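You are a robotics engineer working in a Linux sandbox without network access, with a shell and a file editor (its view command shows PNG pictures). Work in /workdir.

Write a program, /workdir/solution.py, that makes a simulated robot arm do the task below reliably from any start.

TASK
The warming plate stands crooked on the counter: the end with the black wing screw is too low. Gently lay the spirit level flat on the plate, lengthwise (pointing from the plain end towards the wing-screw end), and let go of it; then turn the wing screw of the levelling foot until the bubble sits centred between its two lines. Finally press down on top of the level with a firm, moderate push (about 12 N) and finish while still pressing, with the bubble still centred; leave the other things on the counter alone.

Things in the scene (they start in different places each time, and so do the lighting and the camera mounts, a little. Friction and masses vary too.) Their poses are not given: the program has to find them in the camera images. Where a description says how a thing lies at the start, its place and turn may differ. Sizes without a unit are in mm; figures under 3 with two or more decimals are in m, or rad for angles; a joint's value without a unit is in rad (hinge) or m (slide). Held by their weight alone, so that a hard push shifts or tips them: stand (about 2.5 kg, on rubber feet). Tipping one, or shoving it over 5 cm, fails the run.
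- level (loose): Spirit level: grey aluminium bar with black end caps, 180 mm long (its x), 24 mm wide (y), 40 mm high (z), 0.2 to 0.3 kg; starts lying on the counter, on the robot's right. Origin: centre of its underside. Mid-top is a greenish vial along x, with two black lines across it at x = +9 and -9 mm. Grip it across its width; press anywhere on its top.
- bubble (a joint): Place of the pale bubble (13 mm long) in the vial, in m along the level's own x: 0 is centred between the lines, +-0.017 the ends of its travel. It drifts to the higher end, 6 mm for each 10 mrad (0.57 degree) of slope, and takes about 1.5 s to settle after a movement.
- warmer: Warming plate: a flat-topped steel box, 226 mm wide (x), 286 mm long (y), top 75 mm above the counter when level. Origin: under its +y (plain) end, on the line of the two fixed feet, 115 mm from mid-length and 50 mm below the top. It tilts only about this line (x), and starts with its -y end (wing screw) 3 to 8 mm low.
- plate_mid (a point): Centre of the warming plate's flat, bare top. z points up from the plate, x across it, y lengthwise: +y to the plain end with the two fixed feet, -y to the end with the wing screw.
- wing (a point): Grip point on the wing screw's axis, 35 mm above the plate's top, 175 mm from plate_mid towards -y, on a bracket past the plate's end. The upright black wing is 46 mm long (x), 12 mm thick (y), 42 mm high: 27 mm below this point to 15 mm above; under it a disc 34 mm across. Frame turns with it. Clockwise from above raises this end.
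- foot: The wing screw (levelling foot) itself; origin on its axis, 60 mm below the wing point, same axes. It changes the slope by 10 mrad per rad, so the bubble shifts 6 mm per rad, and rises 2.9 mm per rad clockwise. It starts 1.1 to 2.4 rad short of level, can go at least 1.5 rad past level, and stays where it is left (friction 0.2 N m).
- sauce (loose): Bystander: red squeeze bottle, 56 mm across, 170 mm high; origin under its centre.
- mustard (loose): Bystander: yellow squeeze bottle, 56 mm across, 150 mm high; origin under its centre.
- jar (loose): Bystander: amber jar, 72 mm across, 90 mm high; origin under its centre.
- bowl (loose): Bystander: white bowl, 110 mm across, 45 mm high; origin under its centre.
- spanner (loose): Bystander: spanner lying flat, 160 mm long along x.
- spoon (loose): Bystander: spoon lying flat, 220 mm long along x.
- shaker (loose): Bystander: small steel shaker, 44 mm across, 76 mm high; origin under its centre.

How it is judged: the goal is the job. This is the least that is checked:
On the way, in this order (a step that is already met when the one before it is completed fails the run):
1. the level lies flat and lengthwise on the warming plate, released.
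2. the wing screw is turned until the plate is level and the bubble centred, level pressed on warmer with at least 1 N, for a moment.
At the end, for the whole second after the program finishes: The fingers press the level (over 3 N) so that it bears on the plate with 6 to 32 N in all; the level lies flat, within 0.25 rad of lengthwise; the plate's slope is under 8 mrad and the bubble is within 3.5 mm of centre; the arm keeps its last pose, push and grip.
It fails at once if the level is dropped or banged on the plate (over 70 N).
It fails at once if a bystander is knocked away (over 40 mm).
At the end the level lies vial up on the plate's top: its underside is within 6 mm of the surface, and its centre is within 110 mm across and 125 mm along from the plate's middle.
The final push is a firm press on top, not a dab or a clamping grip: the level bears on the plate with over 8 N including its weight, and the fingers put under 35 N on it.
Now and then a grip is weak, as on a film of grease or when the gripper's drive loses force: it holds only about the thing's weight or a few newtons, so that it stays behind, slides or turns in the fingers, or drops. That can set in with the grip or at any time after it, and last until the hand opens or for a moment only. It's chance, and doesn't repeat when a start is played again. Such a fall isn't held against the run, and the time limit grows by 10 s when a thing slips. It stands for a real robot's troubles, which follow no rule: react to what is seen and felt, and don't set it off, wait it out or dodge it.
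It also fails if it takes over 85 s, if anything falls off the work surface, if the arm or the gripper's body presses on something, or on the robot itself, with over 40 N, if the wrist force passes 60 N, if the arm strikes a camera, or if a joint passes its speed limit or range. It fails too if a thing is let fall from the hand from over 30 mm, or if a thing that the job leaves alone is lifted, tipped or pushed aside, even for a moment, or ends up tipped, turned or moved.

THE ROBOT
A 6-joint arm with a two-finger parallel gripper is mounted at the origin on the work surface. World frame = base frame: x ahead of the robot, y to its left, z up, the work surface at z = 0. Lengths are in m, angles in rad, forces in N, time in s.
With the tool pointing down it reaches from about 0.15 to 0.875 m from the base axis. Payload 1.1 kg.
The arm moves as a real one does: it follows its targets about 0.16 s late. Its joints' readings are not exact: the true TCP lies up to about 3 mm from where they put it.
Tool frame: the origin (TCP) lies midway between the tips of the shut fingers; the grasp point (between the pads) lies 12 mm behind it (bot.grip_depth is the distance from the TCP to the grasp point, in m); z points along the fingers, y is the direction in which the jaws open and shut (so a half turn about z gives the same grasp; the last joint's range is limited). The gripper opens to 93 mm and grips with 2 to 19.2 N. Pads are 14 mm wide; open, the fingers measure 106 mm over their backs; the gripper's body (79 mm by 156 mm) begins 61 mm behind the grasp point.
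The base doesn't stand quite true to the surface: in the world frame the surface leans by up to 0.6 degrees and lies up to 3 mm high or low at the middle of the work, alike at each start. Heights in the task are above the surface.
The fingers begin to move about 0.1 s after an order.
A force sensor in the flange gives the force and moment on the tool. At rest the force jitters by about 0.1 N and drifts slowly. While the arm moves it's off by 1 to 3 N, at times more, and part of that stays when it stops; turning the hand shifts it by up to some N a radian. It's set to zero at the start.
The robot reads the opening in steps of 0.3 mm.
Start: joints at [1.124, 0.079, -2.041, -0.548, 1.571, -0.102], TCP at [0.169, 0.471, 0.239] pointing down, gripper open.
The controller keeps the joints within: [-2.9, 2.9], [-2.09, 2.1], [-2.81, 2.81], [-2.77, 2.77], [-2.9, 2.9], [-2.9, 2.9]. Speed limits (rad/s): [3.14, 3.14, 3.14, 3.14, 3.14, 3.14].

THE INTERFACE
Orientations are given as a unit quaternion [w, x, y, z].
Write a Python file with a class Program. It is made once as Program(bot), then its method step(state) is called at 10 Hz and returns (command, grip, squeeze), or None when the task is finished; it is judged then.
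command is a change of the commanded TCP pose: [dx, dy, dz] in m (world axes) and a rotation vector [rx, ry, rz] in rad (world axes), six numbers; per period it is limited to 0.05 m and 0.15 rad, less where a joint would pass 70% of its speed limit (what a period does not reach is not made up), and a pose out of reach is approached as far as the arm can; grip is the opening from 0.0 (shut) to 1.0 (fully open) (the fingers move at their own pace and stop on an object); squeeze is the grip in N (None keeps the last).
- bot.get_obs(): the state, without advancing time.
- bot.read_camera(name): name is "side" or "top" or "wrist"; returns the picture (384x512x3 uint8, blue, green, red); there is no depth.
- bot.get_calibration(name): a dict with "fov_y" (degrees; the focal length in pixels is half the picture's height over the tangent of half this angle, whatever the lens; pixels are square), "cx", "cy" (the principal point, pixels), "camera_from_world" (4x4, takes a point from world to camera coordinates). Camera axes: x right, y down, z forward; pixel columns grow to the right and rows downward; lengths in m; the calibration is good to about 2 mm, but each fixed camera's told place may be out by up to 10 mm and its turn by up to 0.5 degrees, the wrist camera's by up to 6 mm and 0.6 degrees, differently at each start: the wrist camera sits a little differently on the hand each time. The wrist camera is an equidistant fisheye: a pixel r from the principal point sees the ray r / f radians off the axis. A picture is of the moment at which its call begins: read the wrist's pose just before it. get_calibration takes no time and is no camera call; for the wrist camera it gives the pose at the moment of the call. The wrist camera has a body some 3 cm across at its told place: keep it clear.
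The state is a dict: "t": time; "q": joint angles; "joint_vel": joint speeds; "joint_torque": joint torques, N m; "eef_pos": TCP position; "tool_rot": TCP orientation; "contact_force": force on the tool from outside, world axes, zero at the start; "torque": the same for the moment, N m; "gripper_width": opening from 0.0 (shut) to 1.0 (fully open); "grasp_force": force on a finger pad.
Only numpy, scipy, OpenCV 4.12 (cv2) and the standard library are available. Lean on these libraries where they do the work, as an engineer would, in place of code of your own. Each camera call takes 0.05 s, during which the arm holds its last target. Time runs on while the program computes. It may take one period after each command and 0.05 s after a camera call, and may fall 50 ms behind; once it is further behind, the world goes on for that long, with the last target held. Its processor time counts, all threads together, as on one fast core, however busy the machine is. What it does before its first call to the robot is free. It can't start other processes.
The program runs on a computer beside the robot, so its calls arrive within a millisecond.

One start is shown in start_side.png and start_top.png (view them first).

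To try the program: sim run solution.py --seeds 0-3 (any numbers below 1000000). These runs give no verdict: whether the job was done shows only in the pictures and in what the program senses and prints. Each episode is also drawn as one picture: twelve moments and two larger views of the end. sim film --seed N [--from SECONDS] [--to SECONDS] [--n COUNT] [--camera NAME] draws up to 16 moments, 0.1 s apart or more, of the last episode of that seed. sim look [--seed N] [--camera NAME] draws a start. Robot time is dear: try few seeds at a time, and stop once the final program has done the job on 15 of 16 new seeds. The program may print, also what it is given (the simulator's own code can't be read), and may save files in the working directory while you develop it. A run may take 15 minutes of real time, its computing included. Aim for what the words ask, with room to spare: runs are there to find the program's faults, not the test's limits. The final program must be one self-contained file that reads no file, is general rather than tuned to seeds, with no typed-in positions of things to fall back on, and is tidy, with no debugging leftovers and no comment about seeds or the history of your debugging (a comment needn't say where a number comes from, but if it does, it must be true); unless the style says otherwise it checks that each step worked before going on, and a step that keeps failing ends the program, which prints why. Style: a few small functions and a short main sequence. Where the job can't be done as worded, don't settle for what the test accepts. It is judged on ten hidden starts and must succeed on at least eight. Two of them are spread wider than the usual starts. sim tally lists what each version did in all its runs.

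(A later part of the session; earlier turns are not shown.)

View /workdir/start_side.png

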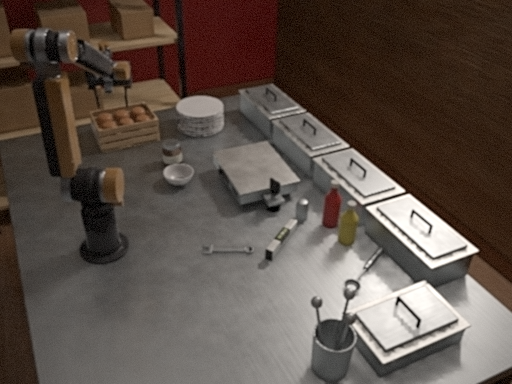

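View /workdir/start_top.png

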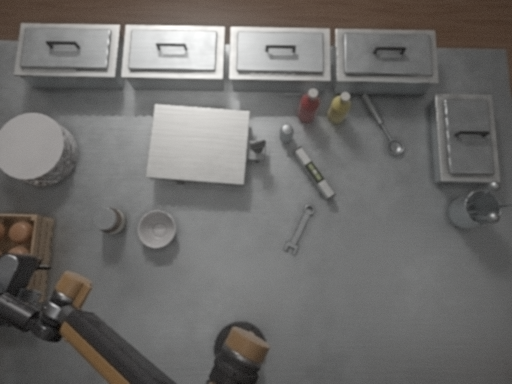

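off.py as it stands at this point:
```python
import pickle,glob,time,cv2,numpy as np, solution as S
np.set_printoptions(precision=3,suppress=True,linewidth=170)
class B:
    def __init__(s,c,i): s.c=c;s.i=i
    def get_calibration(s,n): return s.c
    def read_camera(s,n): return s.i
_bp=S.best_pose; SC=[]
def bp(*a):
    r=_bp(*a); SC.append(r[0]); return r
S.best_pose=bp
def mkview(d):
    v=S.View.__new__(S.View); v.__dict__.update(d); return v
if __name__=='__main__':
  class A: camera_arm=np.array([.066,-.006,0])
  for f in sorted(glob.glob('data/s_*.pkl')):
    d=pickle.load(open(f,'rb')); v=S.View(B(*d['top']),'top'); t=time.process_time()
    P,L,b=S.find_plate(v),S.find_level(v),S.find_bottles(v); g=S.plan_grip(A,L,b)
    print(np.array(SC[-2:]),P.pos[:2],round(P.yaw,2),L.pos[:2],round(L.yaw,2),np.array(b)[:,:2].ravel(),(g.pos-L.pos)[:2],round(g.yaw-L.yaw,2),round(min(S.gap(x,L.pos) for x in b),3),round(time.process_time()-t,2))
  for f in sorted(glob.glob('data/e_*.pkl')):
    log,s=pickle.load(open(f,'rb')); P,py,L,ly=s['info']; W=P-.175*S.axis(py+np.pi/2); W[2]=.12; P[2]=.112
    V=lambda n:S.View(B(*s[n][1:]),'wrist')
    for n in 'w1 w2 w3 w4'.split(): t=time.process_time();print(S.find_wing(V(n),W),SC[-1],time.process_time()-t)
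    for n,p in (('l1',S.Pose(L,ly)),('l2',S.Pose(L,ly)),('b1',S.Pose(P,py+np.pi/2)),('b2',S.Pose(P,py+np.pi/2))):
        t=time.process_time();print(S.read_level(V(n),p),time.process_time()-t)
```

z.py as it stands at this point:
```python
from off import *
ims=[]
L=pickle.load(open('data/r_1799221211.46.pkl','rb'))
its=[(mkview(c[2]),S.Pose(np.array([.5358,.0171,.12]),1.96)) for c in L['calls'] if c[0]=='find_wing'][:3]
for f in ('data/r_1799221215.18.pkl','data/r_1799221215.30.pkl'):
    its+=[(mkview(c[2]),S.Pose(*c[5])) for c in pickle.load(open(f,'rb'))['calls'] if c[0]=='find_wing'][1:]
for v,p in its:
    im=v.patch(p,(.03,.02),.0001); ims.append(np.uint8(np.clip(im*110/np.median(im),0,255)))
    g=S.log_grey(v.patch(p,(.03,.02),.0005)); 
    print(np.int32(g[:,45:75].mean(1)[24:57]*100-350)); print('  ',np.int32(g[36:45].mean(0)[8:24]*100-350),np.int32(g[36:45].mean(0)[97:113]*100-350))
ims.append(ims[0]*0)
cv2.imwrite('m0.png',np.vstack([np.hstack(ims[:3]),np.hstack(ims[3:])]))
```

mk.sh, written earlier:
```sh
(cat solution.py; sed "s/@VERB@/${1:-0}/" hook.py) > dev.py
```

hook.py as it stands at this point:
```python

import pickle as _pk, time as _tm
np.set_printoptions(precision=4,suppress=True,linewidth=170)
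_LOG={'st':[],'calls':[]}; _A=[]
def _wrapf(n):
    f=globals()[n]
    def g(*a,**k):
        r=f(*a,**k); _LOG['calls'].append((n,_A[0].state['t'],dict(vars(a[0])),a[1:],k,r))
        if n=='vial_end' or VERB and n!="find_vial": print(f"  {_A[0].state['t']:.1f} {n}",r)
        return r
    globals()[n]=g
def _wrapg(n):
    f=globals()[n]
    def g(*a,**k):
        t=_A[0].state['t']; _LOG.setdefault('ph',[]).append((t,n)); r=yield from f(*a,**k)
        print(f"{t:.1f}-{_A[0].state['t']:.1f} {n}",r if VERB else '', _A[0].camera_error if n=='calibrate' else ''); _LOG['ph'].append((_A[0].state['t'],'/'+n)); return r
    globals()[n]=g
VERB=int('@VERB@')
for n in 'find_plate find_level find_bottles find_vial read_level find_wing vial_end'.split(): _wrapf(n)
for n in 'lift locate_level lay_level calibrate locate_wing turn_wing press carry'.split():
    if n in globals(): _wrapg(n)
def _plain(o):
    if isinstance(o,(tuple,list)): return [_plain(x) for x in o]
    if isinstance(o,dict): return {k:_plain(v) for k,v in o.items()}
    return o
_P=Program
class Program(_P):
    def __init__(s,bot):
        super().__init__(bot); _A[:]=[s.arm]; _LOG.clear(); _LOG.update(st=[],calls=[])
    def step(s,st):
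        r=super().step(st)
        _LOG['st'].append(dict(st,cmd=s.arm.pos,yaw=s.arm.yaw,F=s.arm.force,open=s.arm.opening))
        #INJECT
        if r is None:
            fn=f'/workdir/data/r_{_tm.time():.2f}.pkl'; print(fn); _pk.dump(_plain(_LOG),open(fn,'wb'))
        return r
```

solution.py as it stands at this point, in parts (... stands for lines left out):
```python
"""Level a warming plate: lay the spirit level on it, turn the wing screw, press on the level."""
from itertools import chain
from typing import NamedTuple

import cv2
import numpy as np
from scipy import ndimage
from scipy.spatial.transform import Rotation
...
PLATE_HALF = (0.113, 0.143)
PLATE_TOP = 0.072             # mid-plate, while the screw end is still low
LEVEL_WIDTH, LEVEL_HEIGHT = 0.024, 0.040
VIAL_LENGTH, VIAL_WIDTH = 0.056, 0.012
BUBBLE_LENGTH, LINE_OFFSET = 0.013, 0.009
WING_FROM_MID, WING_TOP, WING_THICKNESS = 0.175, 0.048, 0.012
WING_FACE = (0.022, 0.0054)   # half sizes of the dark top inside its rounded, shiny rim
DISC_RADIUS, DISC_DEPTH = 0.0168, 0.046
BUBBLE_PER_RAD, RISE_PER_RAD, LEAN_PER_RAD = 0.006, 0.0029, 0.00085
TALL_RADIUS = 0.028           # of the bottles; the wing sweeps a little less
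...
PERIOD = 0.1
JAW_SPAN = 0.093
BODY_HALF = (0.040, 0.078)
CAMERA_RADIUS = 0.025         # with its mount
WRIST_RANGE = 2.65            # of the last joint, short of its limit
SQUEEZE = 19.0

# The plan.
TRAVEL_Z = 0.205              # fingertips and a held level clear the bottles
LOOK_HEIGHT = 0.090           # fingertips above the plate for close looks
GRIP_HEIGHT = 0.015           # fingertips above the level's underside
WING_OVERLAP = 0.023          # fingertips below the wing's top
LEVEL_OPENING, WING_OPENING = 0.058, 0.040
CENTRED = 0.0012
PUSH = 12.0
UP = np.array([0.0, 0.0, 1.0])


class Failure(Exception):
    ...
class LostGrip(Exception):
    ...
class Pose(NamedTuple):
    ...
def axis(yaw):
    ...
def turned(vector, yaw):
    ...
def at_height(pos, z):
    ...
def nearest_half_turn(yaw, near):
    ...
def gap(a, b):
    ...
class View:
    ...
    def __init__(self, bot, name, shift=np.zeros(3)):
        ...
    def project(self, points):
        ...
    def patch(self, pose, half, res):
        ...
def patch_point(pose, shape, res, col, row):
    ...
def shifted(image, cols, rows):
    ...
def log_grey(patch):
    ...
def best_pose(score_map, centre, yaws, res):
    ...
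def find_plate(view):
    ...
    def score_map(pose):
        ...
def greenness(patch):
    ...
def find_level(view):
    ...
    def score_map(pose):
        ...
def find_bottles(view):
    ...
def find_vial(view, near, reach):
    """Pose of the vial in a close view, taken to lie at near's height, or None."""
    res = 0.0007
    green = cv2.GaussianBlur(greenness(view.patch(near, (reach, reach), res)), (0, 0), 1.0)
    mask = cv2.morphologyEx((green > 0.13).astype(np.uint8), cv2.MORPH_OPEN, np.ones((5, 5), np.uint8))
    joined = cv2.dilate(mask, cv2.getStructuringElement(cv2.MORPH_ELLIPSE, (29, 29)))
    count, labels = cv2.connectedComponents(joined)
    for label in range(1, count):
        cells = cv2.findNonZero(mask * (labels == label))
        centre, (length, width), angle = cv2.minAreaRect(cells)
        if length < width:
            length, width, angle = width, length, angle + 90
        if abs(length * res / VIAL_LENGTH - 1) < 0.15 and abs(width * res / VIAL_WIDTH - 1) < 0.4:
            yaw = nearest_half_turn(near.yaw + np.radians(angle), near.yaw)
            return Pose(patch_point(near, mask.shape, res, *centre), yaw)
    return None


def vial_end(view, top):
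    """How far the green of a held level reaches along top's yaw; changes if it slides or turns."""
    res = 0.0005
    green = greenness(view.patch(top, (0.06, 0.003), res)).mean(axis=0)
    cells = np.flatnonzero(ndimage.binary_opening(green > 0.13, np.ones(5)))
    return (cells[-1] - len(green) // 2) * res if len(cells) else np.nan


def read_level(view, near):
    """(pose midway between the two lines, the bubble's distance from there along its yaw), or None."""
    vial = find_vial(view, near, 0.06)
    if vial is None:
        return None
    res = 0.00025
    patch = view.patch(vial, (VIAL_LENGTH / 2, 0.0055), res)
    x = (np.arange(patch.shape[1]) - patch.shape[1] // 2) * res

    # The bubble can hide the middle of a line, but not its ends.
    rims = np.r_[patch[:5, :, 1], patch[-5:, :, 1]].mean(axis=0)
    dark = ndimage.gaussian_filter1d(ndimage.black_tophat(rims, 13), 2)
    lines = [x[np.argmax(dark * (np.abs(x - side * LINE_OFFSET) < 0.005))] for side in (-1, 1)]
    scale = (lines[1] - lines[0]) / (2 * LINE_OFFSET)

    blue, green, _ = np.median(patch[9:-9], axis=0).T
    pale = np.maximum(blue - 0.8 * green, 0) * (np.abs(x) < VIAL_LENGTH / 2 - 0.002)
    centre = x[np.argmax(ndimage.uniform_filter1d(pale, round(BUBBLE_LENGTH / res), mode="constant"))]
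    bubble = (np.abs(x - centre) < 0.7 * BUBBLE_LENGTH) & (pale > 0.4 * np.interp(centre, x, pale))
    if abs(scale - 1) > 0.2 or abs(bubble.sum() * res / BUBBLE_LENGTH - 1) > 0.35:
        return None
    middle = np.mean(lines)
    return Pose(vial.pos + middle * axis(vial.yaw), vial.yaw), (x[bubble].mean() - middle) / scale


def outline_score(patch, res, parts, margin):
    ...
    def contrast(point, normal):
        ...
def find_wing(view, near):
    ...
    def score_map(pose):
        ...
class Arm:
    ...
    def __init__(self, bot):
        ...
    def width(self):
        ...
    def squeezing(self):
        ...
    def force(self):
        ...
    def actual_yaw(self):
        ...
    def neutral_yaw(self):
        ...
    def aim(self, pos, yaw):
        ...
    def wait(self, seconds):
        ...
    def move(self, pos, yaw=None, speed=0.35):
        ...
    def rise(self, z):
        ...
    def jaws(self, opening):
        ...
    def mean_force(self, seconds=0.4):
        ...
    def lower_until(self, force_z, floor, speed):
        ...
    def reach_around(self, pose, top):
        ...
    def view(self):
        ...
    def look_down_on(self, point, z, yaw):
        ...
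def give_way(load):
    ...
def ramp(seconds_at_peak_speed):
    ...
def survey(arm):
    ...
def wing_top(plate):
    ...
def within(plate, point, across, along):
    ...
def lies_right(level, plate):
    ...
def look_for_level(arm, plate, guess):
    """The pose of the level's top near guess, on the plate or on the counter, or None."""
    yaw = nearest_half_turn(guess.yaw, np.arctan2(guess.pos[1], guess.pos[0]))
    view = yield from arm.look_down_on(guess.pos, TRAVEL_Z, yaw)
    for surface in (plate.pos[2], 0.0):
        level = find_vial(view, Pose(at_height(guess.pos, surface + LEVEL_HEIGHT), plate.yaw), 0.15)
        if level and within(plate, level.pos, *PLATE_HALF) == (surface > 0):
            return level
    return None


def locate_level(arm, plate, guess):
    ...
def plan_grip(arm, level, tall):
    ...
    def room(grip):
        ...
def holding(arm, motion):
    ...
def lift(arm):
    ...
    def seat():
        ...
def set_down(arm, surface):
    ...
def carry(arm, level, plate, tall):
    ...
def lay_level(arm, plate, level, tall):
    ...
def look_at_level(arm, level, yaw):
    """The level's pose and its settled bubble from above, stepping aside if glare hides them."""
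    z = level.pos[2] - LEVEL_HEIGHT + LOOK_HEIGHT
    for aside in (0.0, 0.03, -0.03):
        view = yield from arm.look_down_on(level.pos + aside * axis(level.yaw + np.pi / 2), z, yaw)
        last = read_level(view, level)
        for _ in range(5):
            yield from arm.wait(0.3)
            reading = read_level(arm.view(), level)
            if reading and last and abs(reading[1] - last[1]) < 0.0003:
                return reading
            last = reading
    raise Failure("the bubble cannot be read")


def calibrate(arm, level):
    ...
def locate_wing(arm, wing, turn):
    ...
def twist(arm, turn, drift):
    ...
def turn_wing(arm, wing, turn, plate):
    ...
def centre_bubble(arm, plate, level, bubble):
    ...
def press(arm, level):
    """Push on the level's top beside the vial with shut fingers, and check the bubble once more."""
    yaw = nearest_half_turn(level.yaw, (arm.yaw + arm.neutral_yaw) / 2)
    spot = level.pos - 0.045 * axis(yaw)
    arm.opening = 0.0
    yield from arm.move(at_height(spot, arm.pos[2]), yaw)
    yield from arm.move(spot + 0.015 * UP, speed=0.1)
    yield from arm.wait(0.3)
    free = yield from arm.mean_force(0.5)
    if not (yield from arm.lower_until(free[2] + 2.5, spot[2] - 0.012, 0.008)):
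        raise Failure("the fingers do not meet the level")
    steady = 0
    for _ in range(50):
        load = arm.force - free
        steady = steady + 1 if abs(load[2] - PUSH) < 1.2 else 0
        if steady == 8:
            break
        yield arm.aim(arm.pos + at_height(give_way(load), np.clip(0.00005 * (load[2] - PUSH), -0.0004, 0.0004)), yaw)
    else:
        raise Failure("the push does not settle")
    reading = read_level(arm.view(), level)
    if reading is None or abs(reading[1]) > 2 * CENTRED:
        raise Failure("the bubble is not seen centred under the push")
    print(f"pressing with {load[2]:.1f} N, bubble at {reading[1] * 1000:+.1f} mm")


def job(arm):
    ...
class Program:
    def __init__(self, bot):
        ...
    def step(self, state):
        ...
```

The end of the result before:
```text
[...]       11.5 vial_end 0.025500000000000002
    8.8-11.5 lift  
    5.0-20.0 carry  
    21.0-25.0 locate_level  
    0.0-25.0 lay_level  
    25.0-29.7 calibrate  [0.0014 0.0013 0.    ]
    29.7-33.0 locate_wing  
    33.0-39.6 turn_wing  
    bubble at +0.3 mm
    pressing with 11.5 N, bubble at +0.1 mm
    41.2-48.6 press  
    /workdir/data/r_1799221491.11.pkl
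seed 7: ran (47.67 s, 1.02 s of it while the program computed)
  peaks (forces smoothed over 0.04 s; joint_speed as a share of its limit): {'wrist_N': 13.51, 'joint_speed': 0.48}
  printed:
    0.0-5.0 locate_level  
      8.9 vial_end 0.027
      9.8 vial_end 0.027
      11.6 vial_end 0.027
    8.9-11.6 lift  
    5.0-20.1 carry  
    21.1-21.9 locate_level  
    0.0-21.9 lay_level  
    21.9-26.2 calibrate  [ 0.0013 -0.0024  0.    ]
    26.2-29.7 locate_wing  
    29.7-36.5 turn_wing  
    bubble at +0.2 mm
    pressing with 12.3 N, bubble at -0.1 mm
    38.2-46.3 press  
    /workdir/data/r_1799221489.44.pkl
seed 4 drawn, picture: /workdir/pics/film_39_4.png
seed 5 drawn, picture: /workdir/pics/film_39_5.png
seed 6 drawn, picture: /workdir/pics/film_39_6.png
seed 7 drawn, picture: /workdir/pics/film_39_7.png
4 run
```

```bash
cd /workdir; python3 - <<'E'
s=open('solution.py').read()
a='''    yaw = nearest_half_turn(guess.yaw, np.arctan2(guess.pos[1], guess.pos[0]))
    view = yield from arm.look_down_on(guess.pos, TRAVEL_Z, yaw)
'''
assert a in s
s=s.replace(a,"    view = yield from arm.look_down_on(guess.pos, TRAVEL_Z, guess.yaw)\n")
open('solution.py','w').write(s)
E
sed -i "s/n=='vial_end' or //" hook.py
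cat > inj.py <<'E'
import sys
# usage: name delay squeeze which_grip
n,d,q,g=sys.argv[1:5]
s=open('dev.py').read().replace('#INJECT',f'''if r:
            if r[1]==0 and getattr(s,'op',1)>0: s.n=getattr(s,'n',0)+1; s.t0=st['t']
            s.op=r[1]
            if r[1]==0 and s.n=={g} and st['t']-s.t0>{d}: r=(r[0],r[1],{q})''')
open(n,'w').write(s)
E
sh mk.sh 0; i=20; for c in "2.3 2 1" "4.2 2 1" "6.3 2 1" "7.0 2 1" "8.2 2 1" "1.5 2 2"; do python3 inj.py inj_$i.py $c; echo "== $c"; sim run inj_$i.py --seeds $i | grep -v calibrate; i=$((i+1)); done
```

```text
== 2.3 2 1
seed 20: ran (59.13 s, 0.93 s of it while the program computed)
  peaks (forces smoothed over 0.04 s; joint_speed as a share of its limit): {'wrist_N': 11.79, 'joint_speed': 0.48}
  printed:
    0.0-5.3 locate_level  
    9.3-11.0 lift  
    the level slips; setting it back
    5.3-14.8 carry  
    16.3-17.0 locate_level  
    20.7-23.4 lift  
    17.0-32.0 carry  
    33.0-33.7 locate_level  
    0.0-33.7 lay_level  
    38.0-41.5 locate_wing  
    41.5-48.5 turn_wing  
    bubble at +0.2 mm
    pressing with 11.6 N, bubble at +0.1 mm
    50.1-57.8 press  
    /workdir/data/r_1799221536.40.pkl
seed 20 drawn, picture: /workdir/pics/film_40_20.png
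1 run
== 4.2 2 1
seed 21: ran (44.59 s, 1.04 s of it while the program computed)
  peaks (forces smoothed over 0.04 s; joint_speed as a share of its limit): {'wrist_N': 11.51, 'joint_speed': 0.49}
  printed:
    0.0-4.2 locate_level  
    8.0-10.7 lift  
    4.2-18.3 carry  
    19.3-20.0 locate_level  
    0.0-20.0 lay_level  
    24.3-27.5 locate_wing  
    27.5-33.9 turn_wing  
    bubble at +0.1 mm
    pressing with 11.6 N, bubble at +0.1 mm
    35.6-43.2 press  
    /workdir/data/r_1799221561.97.pkl
seed 21 drawn, picture: /workdir/pics/film_41_21.png
1 run
== 6.3 2 1
seed 22: ran (50.98 s, 1.08 s of it while the program computed)
  peaks (forces smoothed over 0.04 s; joint_speed as a share of its limit): {'wrist_N': 14.46, 'joint_speed': 0.47}
  printed:
    0.0-5.4 locate_level  
    9.4-12.1 lift  
    5.4-20.4 carry  
    21.4-22.1 locate_level  
    0.0-22.1 lay_level  
    26.8-31.4 locate_wing  
    31.4-39.6 turn_wing  
    bubble at +0.6 mm
    pressing with 11.6 N, bubble at +0.4 mm
    41.3-49.6 press  
    /workdir/data/r_1799221589.75.pkl
seed 22 drawn, picture: /workdir/pics/film_42_22.png
1 run
== 7.0 2 1
seed 23: ran (46.31 s, 1.06 s of it while the program computed)
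  peaks (forces smoothed over 0.04 s; joint_speed as a share of its limit): {'wrist_N': 11.22, 'joint_speed': 0.48}
  printed:
    0.0-4.9 locate_level  
    8.8-11.4 lift  
    4.9-19.4 carry  
    20.4-21.1 locate_level  
    0.0-21.1 lay_level  
    25.4-29.0 locate_wing  
    29.0-35.9 turn_wing  
    bubble at +0.1 mm
    pressing with 11.1 N, bubble at -0.0 mm
    37.5-45.0 press  
    /workdir/data/r_1799221615.52.pkl
seed 23 drawn, picture: /workdir/pics/film_43_23.png
1 run
== 8.2 2 1
seed 24: ran (46.83 s, 1.08 s of it while the program computed)
  peaks (forces smoothed over 0.04 s; joint_speed as a share of its limit): {'wrist_N': 11.8, 'joint_speed': 0.48}
  printed:
    0.0-4.9 locate_level  
    8.8-11.6 lift  
    4.9-19.5 carry  
    20.4-21.1 locate_level  
    0.0-21.1 lay_level  
    25.4-28.9 locate_wing  
    28.9-35.8 turn_wing  
    bubble at +0.1 mm
    pressing with 11.4 N, bubble at -0.1 mm
    37.5-45.5 press  
    /workdir/data/r_1799221642.73.pkl
seed 24 drawn, picture: /workdir/pics/film_44_24.png
1 run
== 1.5 2 2
seed 25: ran (53.89 s, 1.29 s of it while the program computed)
  peaks (forces smoothed over 0.04 s; joint_speed as a share of its limit): {'wrist_N': 12.38, 'joint_speed': 0.48}
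  printed:
    0.0-5.3 locate_level  
    9.3-12.0 lift  
    5.3-19.1 carry  
    20.1-20.9 locate_level  
    0.0-20.9 lay_level  
    25.2-28.9 locate_wing  
    the grip on the wing gives or binds; letting go
    28.9-34.3 turn_wing  
    bubble at +7.3 mm
    35.6-36.9 locate_wing  
    36.9-43.4 turn_wing  
    bubble at +0.2 mm
    pressing with 11.5 N, bubble at +0.0 mm
    45.1-52.5 press  
    /workdir/data/r_1799221672.63.pkl
seed 25 drawn, picture: /workdir/pics/film_45_25.png
1 run
```

```bash
cd /workdir; cat > inj2.py <<'E'
import sys
n,d=sys.argv[1:3]
s=open('dev.py').read().replace('#INJECT',f'''if r:
            if r[1]==0 and getattr(s,'op',1)>0: s.n=getattr(s,'n',0)+1; s.t0=st['t']
            s.op=r[1]
            if r[1]==0 and s.n==1 and {d}<st['t']-s.t0<{d}+.25: r=(r[0],.29,r[2]); print('drop',st['t'],st['eef_pos'])''')
open(n,'w').write(s)
E
i=30; for c in 2.6 4.2 6.0 6.6 7.2; do python3 inj2.py inj_$i.py $c; (echo "== $c"; sim run inj_$i.py --seeds $i | grep -v calibrate) ; i=$((i+1)); done
```

```text
== 2.6
seed 30: ran (54.13 s, 1.02 s of it while the program computed)
  peaks (forces smoothed over 0.04 s; joint_speed as a share of its limit): {'wrist_N': 11.61, 'joint_speed': 0.45}
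  printed:
    0.0-4.4 locate_level  
    drop 10.2083 [ 0.4338 -0.2145  0.1465]
    drop 10.3083 [ 0.4338 -0.2145  0.1635]
    8.2-10.4 lift  
    the level slips; setting it back
    the level is not in the hand
    4.4-11.2 carry  
    11.5-12.2 locate_level  
    16.0-18.7 lift  
    12.2-26.6 carry  
    27.6-28.3 locate_level  
    0.0-28.3 lay_level  
    32.7-36.7 locate_wing  
    36.7-44.3 turn_wing  
    bubble at +0.6 mm
    pressing with 11.3 N, bubble at +0.6 mm
    45.9-52.8 press  
    /workdir/data/r_1799221714.55.pkl
seed 30 drawn, picture: /workdir/pics/film_46_30.png
1 run
== 4.2
seed 31: ran (22.72 s, 0.82 s of it while the program computed)
  peaks (forces smoothed over 0.04 s; joint_speed as a share of its limit): {'wrist_N': 2.72, 'joint_speed': 0.41}
  printed:
    0.0-4.5 locate_level  
    8.4-11.1 lift  
    drop 11.9333 [ 0.4205 -0.3069  0.2047]
    drop 12.0333 [ 0.4205 -0.307   0.2048]
    the level is not in the hand
    4.5-12.9 carry  
    stopped: the level is nowhere to be seen with its vial up
    /workdir/data/r_1799221727.74.pkl
seed 31 drawn, picture: /workdir/pics/film_47_31.png
1 run
== 6.0
seed 32: ran (25.4 s, 0.9 s of it while the program computed)
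  peaks (forces smoothed over 0.04 s; joint_speed as a share of its limit): {'wrist_N': 3.47, 'joint_speed': 0.43}
  printed:
    0.0-5.0 locate_level  
    9.0-11.7 lift  
    drop 14.3167 [ 0.4358 -0.3375  0.205 ]
    drop 14.4167 [ 0.4366 -0.3188  0.2051]
    the level is not in the hand
    5.0-15.3 carry  
    stopped: the level is nowhere to be seen with its vial up
    /workdir/data/r_1799221742.21.pkl
seed 32 drawn, picture: /workdir/pics/film_48_32.png
1 run
== 6.6
seed 33: ran (19.97 s, 0.92 s of it while the program computed)
  peaks (forces smoothed over 0.04 s; joint_speed as a share of its limit): {'wrist_N': 2.97, 'joint_speed': 0.43}
  printed:
    0.0-4.8 locate_level  
    8.8-11.5 lift  
    drop 14.7083 [0.498  0.0959 0.2061]
    drop 14.8083 [0.4972 0.1227 0.2061]
    the level is not in the hand
    4.8-15.7 carry  
    stopped: the level is nowhere to be seen with its vial up
    /workdir/data/r_1799221755.52.pkl
seed 33 drawn, picture: /workdir/pics/film_49_33.png
1 run
== 7.2
seed 34: ran (51.17 s, 1.32 s of it while the program computed)
  peaks (forces smoothed over 0.04 s; joint_speed as a share of its limit): {'wrist_N': 11.36, 'joint_speed': 0.47}
  printed:
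    0.0-12.4 locate_level  
    16.2-18.9 lift  
    drop 22.7917 [0.5961 0.0784 0.2052]
    drop 22.8917 [0.5963 0.0826 0.2048]
    the level is not in the hand
    12.4-23.8 carry  
    24.2-24.9 locate_level  
    0.0-24.9 lay_level  
    29.2-33.4 locate_wing  
    33.4-40.8 turn_wing  
    bubble at +0.4 mm
    pressing with 11.1 N, bubble at -0.0 mm
    42.5-49.8 press  
    /workdir/data/r_1799221783.95.pkl
seed 34 drawn, picture: /workdir/pics/film_50_34.png
1 run
```

View /workdir/pics/film_47_31.png

View /workdir/pics/film_48_32.png

View /workdir/pics/film_49_33.png

```bash
cd /workdir; cat > z.py <<'E'
from off import *
L=pickle.load(open('data/r_1799221783.95.pkl','rb'))
ims=[]
for c in L['calls'][:9]:
    print(c[0],c[1],c[3],c[5])
    if c[0] in('find_vial','find_level'): ims.append(c[2]['image'])
cv2.imwrite('m0.png',np.vstack([np.hstack(ims[:3]),np.hstack(ims[3:6])]))
E
python3 z.py
```

View /workdir/m0.png

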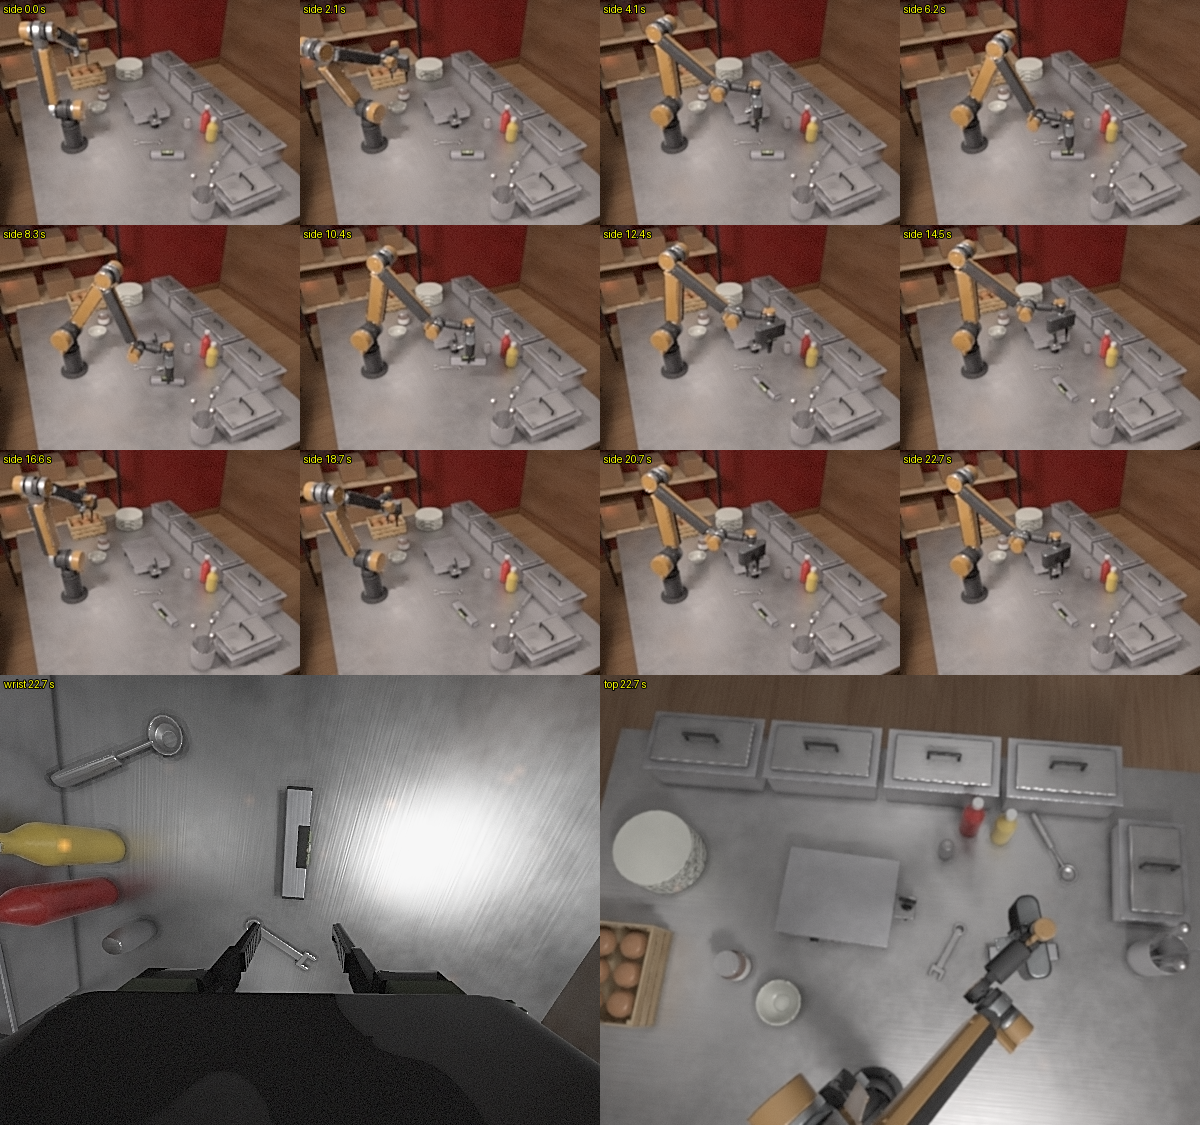

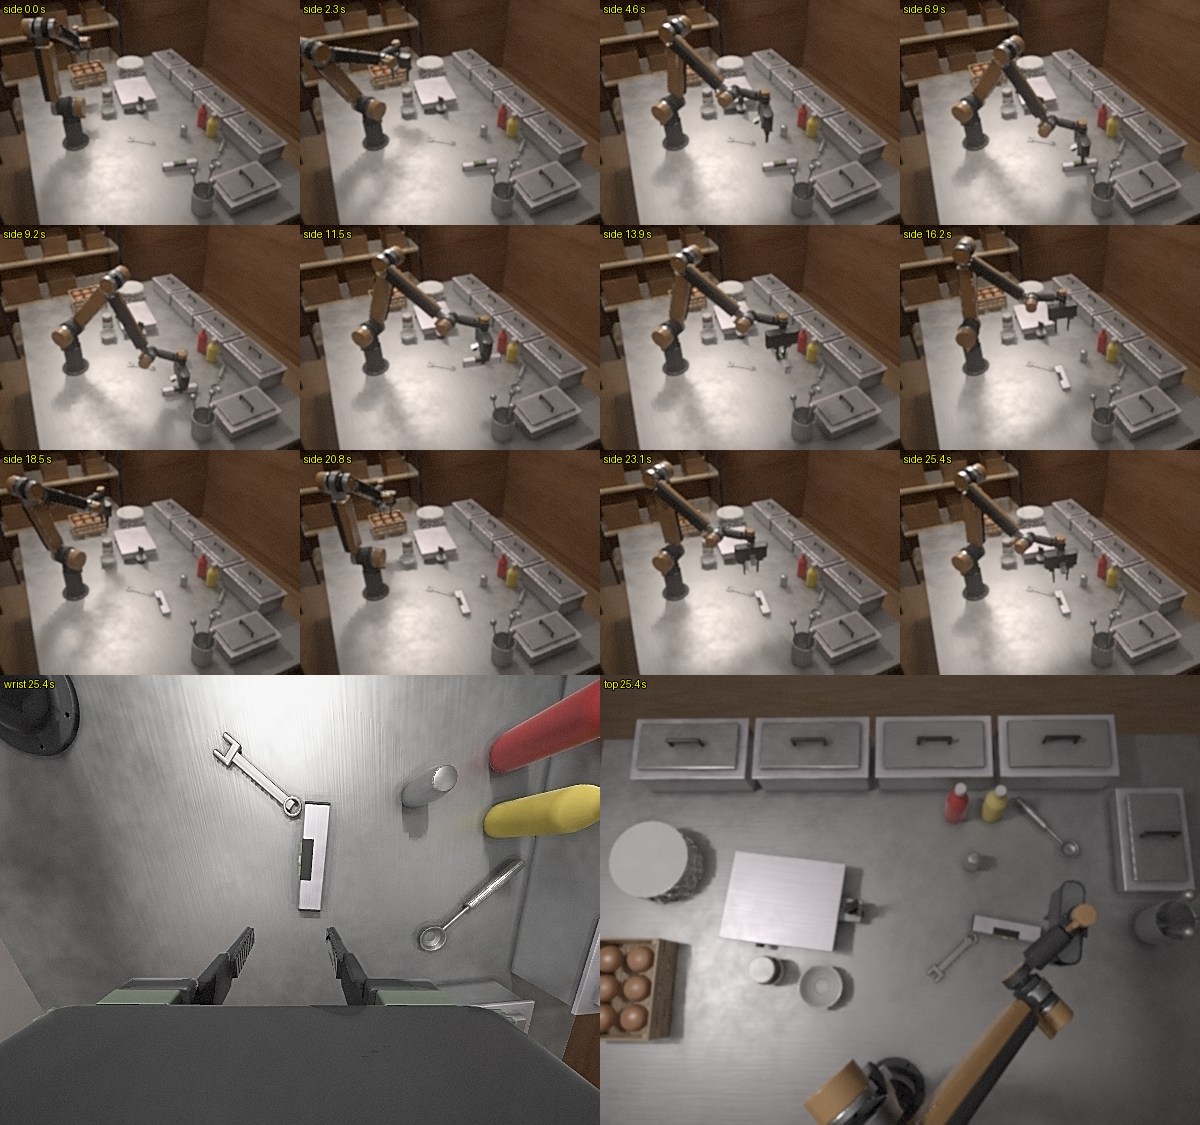

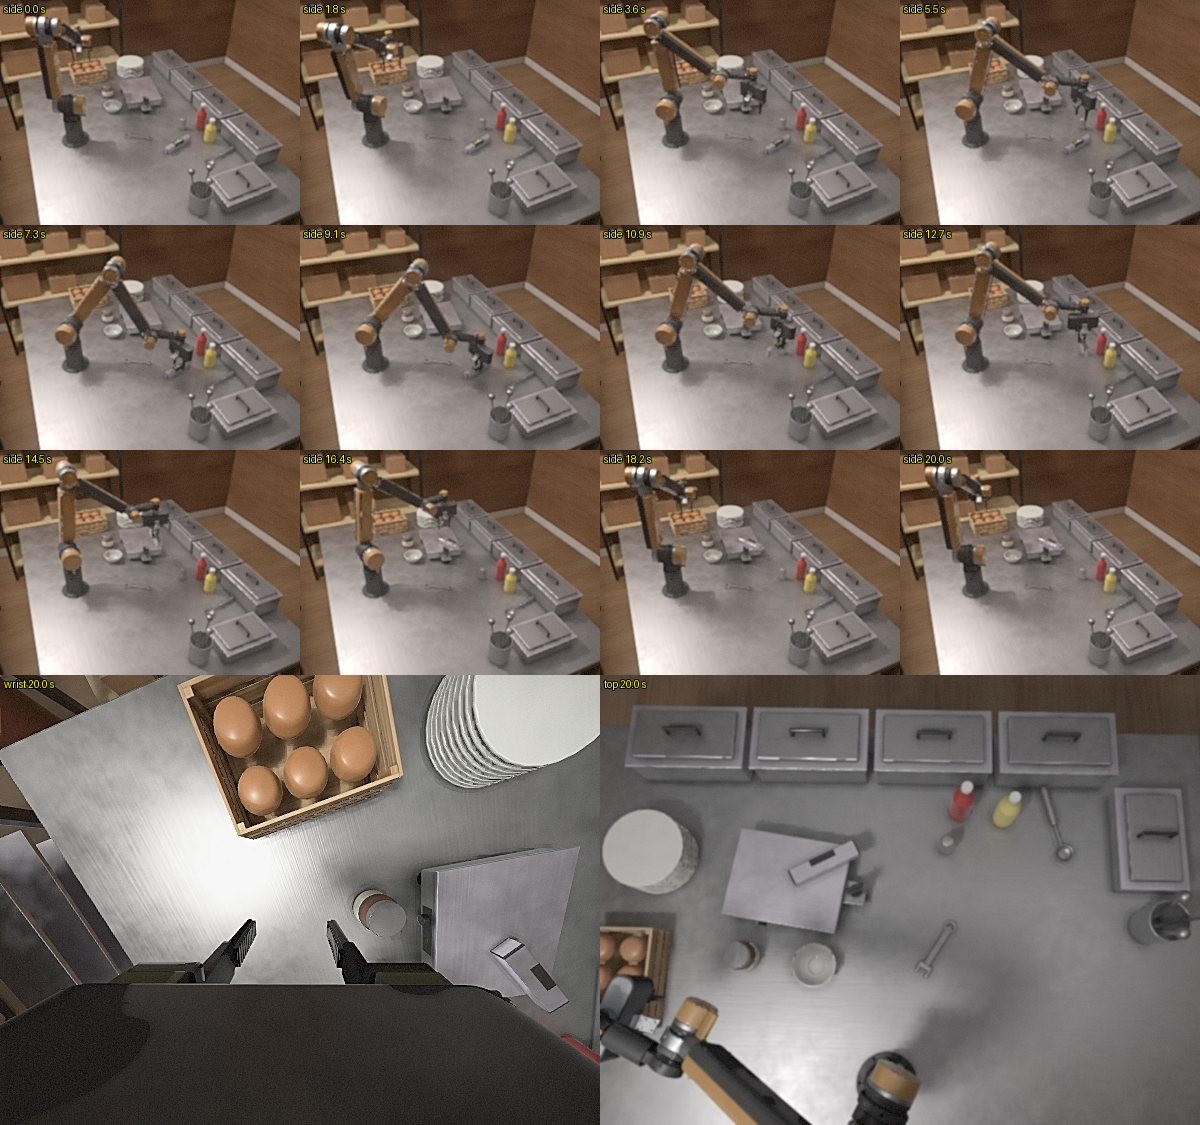

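```text
find_plate 0.0 [] [array([0.597, 0.085, 0.072]), np.float64(1.410796326794897)]
find_level 0.0 [] [array([ 0.573, -0.307,  0.04 ]), np.float64(-0.17079632679489531)]
find_bottles 0.0 [] [array([ 0.727, -0.295,  0.06 ]), array([ 0.567, -0.178,  0.06 ])]
find_vial 4.8583 [[array([ 0.573, -0.307,  0.112]), np.float64(1.410796326794897)], 0.15] None
find_vial 4.8583 [[array([ 0.573, -0.307,  0.04 ]), np.float64(1.410796326794897)], 0.15] None
find_level 7.9083 [] [array([ 0.573, -0.307,  0.04 ]), np.float64(-0.17079632679489531)]
find_vial 12.3917 [[array([ 0.573, -0.307,  0.112]), np.float64(1.410796326794897)], 0.15] None
find_vial 12.3917 [[array([ 0.573, -0.307,  0.04 ]), np.float64(1.410796326794897)], 0.15] [array([ 0.574, -0.297,  0.04 ]), np.float64(2.8819239829516325)]
vial_end 16.2417 [[array([ 0.586, -0.3  ,  0.04 ]), np.float64(-0.25966867063816057)]] 0.014
```

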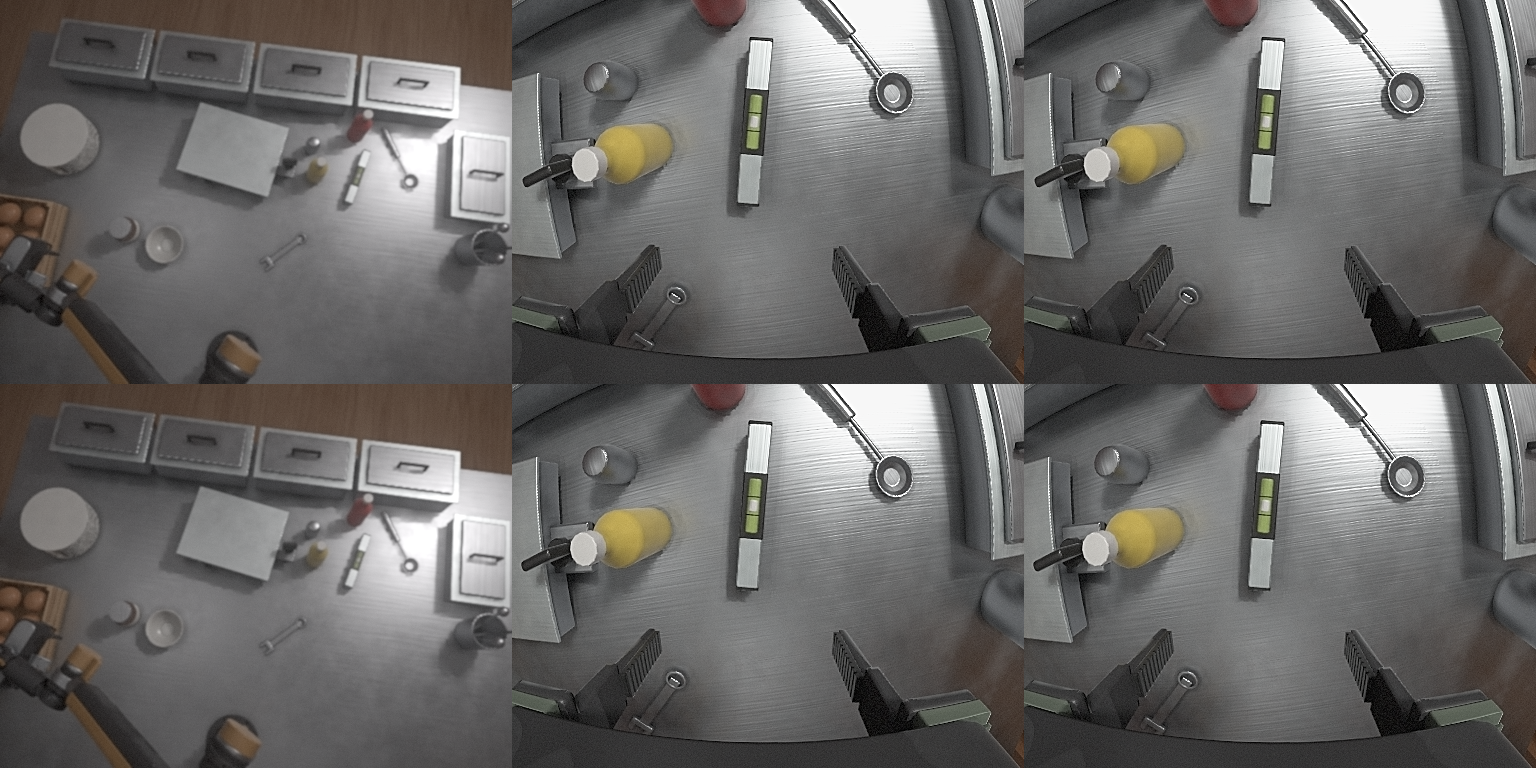

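```bash
cd /workdir; python3 - <<'E'
s=open('solution.py').read()
def rep(a,b):
    global s
    assert s.count(a)==1,(a,s.count(a)); s=s.replace(a,b)
def between(a,b,new):
    global s
    i=s.index(a); j=s.index(b); s=s[:i]+new+s[j:]
between("    joined = cv2.dilate","def vial_end",'''    contours, _ = cv2.findContours(mask, cv2.RETR_EXTERNAL, cv2.CHAIN_APPROX_SIMPLE)
    pieces = [contour for contour in contours if cv2.contourArea(contour) > 30]

    # The lines and the bubble cut the green into pieces; the outer two span the vial.
    found = []
    for pair in combinations_with_replacement(pieces, 2):
        centre, (length, width), angle = cv2.minAreaRect(np.vstack(pair))
        if length < width:
            length, width, angle = width, length, angle + 90
        misfit = max(abs(length * res / VIAL_LENGTH - 1) / 0.15, abs(width * res / VIAL_WIDTH - 1) / 0.4)
        if misfit < 1:
            yaw = nearest_half_turn(near.yaw + np.radians(angle), near.yaw)
            found.append((length, Pose(patch_point(near, mask.shape, res, *centre), yaw)))
    return max(found, key=lambda item: item[0])[1] if found else None


''')
rep("import chain","import chain, combinations_with_replacement")
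rep("LOOK_HEIGHT = 0.090           # fingertips above the plate for close looks","LOOK_HEIGHT = 0.112           # fingertips above the plate for close looks, over the bottles too")
rep("WING_OVERLAP = 0.023          # fingertips below the wing's top","WING_OVERLAP = 0.017          # fingertips below the wing's top; the body then clears the bottles")
rep("spot + 0.015 * UP, speed=0.1","spot + 0.015 * UP, speed=0.15")
open('solution.py','w').write(s)
E
cat > chk.py <<'E'
from off import *
import sys
n=dict(v=0,r=0); W=[]
for f in sorted(glob.glob('data/r_*.pkl'))[int(sys.argv[1]):]:
    L=pickle.load(open(f,'rb'))
    g=[(round(s['t'],1),round(s['grasp_force'],1)) for i,s in enumerate(L['st']) if i>6 and all(x['open']==0 for x in L['st'][i-5:i+1]) and s['gripper_width']>.1 and s['grasp_force']<15]
    if g: print(f,'weak',g[:3],len(g))
    for c in L['calls']:
        v=mkview(c[2])
        if c[0]=='find_vial' and len(c[3])==2:
            r=S.find_vial(v,S.Pose(*c[3][0]),c[3][1]); n['v']+=1
            if (r is None)!=(c[5] is None) or r and (S.gap(r.pos,c[5][0])>.001 or abs(r.yaw-c[5][1])>.03): print(f,c[1],'vial',c[5],r)
        if c[0]=='read_level':
            r=S.read_level(v,S.Pose(*c[3][0])); n['r']+=1
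            if r is None or c[5] is None or abs(r[1]-c[5][1])>.0003: print(f,c[1],'read',c[5],r)
        if c[0]=='find_wing': S.find_wing(v,c[3][0]); W.append(SC[-1])
print(n,np.sort(W))
E
python3 chk.py 0
```

```text
data/r_1799221330.66.pkl weak [(7.7, 7.1), (7.8, 5.7), (7.8, 5.7)] 7
data/r_1799221536.40.pkl weak [(11.0, 2.0), (11.1, 2.0), (11.2, 2.0)] 32
data/r_1799221561.97.pkl weak [(11.7, 2.0), (11.8, 2.0), (11.9, 2.0)] 60
data/r_1799221589.75.pkl weak [(15.1, 2.0), (15.2, 2.0), (15.3, 2.0)] 47
data/r_1799221615.52.pkl weak [(15.2, 2.0), (15.3, 2.0), (15.4, 2.0)] 36
data/r_1799221642.73.pkl weak [(16.5, 2.0), (16.6, 2.0), (16.7, 2.0)] 24
data/r_1799221714.55.pkl weak [(10.4, 0.0), (10.5, 0.0)] 2
data/r_1799221727.74.pkl weak [(12.1, 0.0), (12.2, 0.0)] 2
data/r_1799221742.21.pkl weak [(14.5, 0.0), (14.6, 0.0)] 2
data/r_1799221755.52.pkl weak [(14.9, 0.0), (15.0, 0.0)] 2
data/r_1799221783.95.pkl weak [(23.0, 0.0), (23.1, 0.0)] 2
{'v': 146, 'r': 140} [0.519 0.526 0.61  0.657 0.66  0.676 0.729 0.739 0.744 0.753 0.758 0.769 0.773 0.814 0.817 0.823 0.834 0.861 0.861 0.865 0.866 0.867 0.869 0.883 0.888 0.892 0.899 0.902
 0.906 0.913 0.929 0.93  0.931 0.933 0.933 0.935 0.935 0.935 0.937 0.939 0.949 0.955 0.957 0.969]
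```

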